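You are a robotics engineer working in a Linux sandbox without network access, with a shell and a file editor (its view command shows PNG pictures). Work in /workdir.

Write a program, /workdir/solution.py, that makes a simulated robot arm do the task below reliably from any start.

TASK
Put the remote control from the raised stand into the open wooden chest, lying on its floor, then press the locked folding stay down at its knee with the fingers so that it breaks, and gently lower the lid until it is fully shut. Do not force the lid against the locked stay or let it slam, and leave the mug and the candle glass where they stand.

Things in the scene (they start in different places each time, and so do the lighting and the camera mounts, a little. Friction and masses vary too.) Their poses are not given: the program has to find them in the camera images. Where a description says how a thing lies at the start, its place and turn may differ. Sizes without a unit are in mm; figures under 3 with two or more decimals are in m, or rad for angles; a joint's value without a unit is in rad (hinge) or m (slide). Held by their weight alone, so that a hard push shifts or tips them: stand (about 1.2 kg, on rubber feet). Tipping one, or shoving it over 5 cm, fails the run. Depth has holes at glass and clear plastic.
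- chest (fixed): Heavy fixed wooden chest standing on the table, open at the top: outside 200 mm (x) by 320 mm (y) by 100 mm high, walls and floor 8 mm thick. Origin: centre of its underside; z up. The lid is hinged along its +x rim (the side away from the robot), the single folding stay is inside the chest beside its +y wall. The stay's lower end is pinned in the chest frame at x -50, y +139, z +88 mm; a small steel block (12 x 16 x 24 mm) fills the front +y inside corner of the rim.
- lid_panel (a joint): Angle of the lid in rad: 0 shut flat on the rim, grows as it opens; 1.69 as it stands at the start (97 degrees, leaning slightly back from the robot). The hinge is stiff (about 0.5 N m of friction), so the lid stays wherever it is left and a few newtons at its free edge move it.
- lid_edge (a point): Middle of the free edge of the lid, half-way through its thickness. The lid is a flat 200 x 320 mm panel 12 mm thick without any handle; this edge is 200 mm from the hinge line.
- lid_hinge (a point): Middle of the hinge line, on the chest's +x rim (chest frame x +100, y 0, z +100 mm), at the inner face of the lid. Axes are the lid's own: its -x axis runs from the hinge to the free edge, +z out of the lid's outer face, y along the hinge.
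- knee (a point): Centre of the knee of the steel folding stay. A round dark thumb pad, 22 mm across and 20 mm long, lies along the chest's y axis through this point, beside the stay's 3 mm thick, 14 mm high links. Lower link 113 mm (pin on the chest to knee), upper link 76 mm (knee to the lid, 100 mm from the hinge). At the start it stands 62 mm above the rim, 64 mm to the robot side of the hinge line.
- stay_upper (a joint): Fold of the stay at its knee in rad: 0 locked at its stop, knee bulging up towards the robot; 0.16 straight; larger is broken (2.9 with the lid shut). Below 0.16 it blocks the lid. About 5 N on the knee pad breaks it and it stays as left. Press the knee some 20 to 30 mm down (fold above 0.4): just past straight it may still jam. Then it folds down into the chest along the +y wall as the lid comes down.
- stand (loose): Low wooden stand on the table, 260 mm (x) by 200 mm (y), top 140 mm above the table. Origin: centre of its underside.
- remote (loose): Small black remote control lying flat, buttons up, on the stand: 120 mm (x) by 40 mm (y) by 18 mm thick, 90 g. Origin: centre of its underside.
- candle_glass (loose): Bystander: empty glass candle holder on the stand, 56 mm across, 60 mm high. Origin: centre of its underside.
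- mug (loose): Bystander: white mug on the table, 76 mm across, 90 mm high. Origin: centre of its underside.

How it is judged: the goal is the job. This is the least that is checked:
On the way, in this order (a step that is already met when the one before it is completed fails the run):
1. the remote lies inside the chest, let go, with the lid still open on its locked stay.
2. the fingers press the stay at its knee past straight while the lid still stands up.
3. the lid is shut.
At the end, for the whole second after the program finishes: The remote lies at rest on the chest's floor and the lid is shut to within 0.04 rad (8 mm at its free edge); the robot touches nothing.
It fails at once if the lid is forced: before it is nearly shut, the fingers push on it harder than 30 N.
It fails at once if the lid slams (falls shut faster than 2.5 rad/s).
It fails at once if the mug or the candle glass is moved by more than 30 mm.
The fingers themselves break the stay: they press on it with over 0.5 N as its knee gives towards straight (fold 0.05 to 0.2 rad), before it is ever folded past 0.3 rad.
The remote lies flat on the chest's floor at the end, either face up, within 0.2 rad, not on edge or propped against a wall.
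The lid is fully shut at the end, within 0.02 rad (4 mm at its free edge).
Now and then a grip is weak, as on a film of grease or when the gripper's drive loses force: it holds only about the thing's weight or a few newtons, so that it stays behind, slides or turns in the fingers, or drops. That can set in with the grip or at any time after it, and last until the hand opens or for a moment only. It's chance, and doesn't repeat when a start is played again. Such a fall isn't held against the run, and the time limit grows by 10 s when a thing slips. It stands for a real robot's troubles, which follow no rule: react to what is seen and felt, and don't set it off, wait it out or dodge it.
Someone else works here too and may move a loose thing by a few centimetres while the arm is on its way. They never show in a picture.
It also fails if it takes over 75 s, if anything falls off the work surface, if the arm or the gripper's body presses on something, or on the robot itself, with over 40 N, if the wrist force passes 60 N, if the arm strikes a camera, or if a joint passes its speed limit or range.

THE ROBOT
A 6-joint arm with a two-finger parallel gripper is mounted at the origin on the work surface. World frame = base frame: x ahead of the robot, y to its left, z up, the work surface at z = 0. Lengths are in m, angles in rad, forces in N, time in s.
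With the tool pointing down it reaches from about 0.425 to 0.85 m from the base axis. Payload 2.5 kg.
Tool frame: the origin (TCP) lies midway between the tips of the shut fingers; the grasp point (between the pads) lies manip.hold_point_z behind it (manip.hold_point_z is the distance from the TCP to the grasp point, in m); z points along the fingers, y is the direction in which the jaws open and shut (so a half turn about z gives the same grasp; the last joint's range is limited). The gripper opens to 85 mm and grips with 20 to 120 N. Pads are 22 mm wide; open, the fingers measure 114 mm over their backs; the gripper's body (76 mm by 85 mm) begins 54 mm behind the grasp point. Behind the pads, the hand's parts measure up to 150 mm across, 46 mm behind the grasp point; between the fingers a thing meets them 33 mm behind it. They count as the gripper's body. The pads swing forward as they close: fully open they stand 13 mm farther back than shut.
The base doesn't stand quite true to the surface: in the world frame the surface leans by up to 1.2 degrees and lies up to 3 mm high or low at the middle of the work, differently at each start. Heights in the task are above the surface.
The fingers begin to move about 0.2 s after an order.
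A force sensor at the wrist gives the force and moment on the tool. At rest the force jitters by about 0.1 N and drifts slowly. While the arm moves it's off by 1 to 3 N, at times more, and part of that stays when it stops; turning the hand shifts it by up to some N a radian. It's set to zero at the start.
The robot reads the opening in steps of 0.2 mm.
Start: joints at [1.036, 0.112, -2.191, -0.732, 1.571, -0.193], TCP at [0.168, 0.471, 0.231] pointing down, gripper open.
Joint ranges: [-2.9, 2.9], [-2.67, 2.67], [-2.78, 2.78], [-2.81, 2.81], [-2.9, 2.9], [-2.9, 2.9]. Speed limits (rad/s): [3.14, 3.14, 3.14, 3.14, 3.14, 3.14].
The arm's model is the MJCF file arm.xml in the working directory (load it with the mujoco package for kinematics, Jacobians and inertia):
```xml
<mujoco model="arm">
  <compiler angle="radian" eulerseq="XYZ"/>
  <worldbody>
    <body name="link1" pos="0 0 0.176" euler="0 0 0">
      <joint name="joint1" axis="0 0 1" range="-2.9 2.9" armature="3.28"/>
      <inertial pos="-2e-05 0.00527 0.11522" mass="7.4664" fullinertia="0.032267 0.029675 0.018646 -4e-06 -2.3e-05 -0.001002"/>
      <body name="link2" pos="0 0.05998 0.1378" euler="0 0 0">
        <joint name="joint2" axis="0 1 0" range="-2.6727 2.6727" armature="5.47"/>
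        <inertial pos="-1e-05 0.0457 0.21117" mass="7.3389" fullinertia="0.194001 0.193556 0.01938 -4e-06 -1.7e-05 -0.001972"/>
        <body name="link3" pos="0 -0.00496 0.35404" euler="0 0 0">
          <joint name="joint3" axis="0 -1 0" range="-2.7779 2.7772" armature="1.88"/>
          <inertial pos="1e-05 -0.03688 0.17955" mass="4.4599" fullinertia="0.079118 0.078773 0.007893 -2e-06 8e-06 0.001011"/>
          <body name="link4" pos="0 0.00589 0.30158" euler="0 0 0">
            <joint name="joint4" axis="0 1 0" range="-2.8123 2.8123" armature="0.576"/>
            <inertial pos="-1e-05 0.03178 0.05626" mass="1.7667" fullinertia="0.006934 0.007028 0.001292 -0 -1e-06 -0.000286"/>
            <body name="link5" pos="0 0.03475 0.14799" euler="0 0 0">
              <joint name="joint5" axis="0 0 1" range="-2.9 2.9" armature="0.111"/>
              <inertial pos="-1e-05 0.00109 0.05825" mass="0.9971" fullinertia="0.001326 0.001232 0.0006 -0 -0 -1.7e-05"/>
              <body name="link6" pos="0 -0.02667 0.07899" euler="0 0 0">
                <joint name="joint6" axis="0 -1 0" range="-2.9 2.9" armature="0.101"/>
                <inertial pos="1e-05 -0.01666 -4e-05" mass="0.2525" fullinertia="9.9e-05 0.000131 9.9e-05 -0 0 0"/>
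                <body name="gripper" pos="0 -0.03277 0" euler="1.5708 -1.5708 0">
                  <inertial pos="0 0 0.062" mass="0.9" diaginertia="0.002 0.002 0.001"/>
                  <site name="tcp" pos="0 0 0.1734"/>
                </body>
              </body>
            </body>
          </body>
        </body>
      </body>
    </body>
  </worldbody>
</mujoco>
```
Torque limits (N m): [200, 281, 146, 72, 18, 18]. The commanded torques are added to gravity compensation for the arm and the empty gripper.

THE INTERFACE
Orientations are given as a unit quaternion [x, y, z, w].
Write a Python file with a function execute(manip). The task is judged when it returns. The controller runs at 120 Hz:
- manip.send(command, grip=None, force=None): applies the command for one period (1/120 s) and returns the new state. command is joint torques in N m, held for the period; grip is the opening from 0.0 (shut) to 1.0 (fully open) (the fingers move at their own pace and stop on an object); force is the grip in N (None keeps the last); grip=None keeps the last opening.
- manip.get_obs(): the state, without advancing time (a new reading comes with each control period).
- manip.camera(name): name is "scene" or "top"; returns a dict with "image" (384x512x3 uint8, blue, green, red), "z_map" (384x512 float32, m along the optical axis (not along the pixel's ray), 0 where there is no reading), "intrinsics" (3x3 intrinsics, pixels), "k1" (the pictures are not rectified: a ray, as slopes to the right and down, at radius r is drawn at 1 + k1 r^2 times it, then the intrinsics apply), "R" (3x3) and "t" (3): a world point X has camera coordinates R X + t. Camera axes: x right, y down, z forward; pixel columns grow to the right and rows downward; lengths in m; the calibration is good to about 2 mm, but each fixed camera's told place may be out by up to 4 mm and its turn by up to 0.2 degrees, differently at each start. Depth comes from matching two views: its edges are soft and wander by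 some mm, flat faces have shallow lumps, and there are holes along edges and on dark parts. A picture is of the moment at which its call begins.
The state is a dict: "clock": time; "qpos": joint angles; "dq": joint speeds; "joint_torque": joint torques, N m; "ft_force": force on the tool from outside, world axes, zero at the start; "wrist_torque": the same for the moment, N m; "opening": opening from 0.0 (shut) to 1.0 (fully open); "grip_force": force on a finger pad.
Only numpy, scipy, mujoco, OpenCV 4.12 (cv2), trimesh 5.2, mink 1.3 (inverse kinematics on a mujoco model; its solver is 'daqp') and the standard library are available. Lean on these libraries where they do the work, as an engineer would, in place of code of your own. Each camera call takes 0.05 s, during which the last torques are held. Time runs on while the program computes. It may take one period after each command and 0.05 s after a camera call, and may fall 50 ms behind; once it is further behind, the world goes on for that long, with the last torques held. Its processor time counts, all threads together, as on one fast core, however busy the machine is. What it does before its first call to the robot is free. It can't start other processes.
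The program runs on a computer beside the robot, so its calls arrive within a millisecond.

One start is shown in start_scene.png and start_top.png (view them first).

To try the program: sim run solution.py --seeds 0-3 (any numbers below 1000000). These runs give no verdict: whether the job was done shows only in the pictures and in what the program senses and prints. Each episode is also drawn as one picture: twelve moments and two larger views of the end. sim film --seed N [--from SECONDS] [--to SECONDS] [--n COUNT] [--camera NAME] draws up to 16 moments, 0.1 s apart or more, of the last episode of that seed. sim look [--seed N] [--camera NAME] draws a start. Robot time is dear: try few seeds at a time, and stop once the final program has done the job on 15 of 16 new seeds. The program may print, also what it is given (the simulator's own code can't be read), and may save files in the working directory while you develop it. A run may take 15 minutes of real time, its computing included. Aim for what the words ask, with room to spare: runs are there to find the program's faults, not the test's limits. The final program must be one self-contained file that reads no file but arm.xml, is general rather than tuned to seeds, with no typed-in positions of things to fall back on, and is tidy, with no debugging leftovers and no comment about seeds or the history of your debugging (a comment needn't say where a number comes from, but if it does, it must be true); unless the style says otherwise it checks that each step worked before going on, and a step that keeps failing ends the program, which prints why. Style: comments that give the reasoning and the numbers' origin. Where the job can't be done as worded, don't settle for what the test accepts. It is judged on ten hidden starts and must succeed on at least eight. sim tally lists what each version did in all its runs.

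View /workdir/start_scene.png

View /workdir/start_top.png

```bash
cd /workdir; ls -la; cat arm.xml; sim --help; sim run --help; sim film --help; sim look --help; nproc; python -V
```

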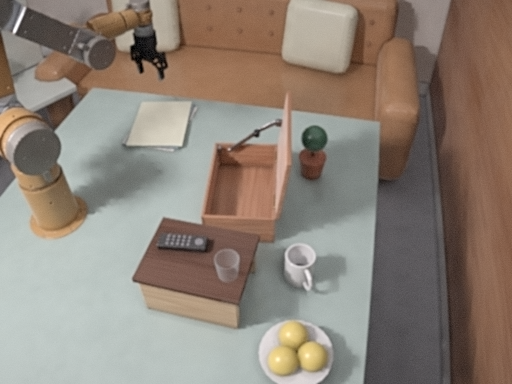

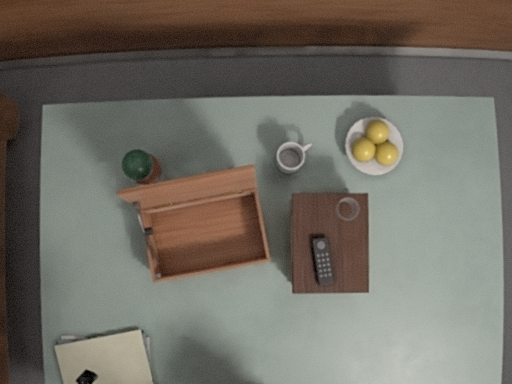

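```text
total 536
drwxr-xr-x  3 agent agent   4096 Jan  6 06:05 .
drwxr-xr-x 23 root  root    4096 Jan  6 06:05 ..
-rw-r--r--  1 agent agent   2103 Jan  1  1970 arm.xml
drwxr-xr-x  2 agent agent   4096 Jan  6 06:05 pics
-rw-r--r--  1 agent agent 267007 Jan  1  1970 start_scene.png
-rw-r--r--  1 agent agent 261906 Jan  1  1970 start_top.png
<mujoco model="arm">
  <compiler angle="radian" eulerseq="XYZ"/>
  <worldbody>
    <body name="link1" pos="0 0 0.176" euler="0 0 0">
      <joint name="joint1" axis="0 0 1" range="-2.9 2.9" armature="3.28"/>
      <inertial pos="-2e-05 0.00527 0.11522" mass="7.4664" fullinertia="0.032267 0.029675 0.018646 -4e-06 -2.3e-05 -0.001002"/>
      <body name="link2" pos="0 0.05998 0.1378" euler="0 0 0">
        <joint name="joint2" axis="0 1 0" range="-2.6727 2.6727" armature="5.47"/>
        <inertial pos="-1e-05 0.0457 0.21117" mass="7.3389" fullinertia="0.194001 0.193556 0.01938 -4e-06 -1.7e-05 -0.001972"/>
        <body name="link3" pos="0 -0.00496 0.35404" euler="0 0 0">
          <joint name="joint3" axis="0 -1 0" range="-2.7779 2.7772" armature="1.88"/>
          <inertial pos="1e-05 -0.03688 0.17955" mass="4.4599" fullinertia="0.079118 0.078773 0.007893 -2e-06 8e-06 0.001011"/>
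          <body name="link4" pos="0 0.00589 0.30158" euler="0 0 0">
            <joint name="joint4" axis="0 1 0" range="-2.8123 2.8123" armature="0.576"/>
            <inertial pos="-1e-05 0.03178 0.05626" mass="1.7667" fullinertia="0.006934 0.007028 0.001292 -0 -1e-06 -0.000286"/>
            <body name="link5" pos="0 0.03475 0.14799" euler="0 0 0">
              <joint name="joint5" axis="0 0 1" range="-2.9 2.9" armature="0.111"/>
              <inertial pos="-1e-05 0.00109 0.05825" mass="0.9971" fullinertia="0.001326 0.001232 0.0006 -0 -0 -1.7e-05"/>
              <body name="link6" pos="0 -0.02667 0.07899" euler="0 0 0">
                <joint name="joint6" axis="0 -1 0" range="-2.9 2.9" armature="0.101"/>
                <inertial pos="1e-05 -0.01666 -4e-05" mass="0.2525" fullinertia="9.9e-05 0.000131 9.9e-05 -0 0 0"/>
                <body name="gripper" pos="0 -0.03277 0" euler="1.5708 -1.5708 0">
                  <inertial pos="0 0 0.062" mass="0.9" diaginertia="0.002 0.002 0.001"/>
                  <site name="tcp" pos="0 0 0.1734"/>
                </body>
              </body>
            </body>
          </body>
        </body>
      </body>
    </body>
  </worldbody>
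</mujoco>usage: sim [-h] {run,look,film,tally} ...

positional arguments:
  {run,look,film,tally}

options:
  -h, --help            show this help message and exit
usage: sim run [-h] [--seeds SEEDS] [--film] program

positional arguments:
  program

options:
  -h, --help     show this help message and exit
  --seeds SEEDS
  --film
usage: sim film [-h] [--seed SEED] [--from START] [--to STOP] [--n N]
                [--camera CAMERA]

options:
  -h, --help       show this help message and exit
  --seed SEED
  --from START
  --to STOP
  --n N
  --camera CAMERA
usage: sim look [-h] [--seed SEED] [--camera CAMERA]

options:
  -h, --help       show this help message and exit
  --seed SEED
  --camera CAMERA
4
Python 3.13.15
```

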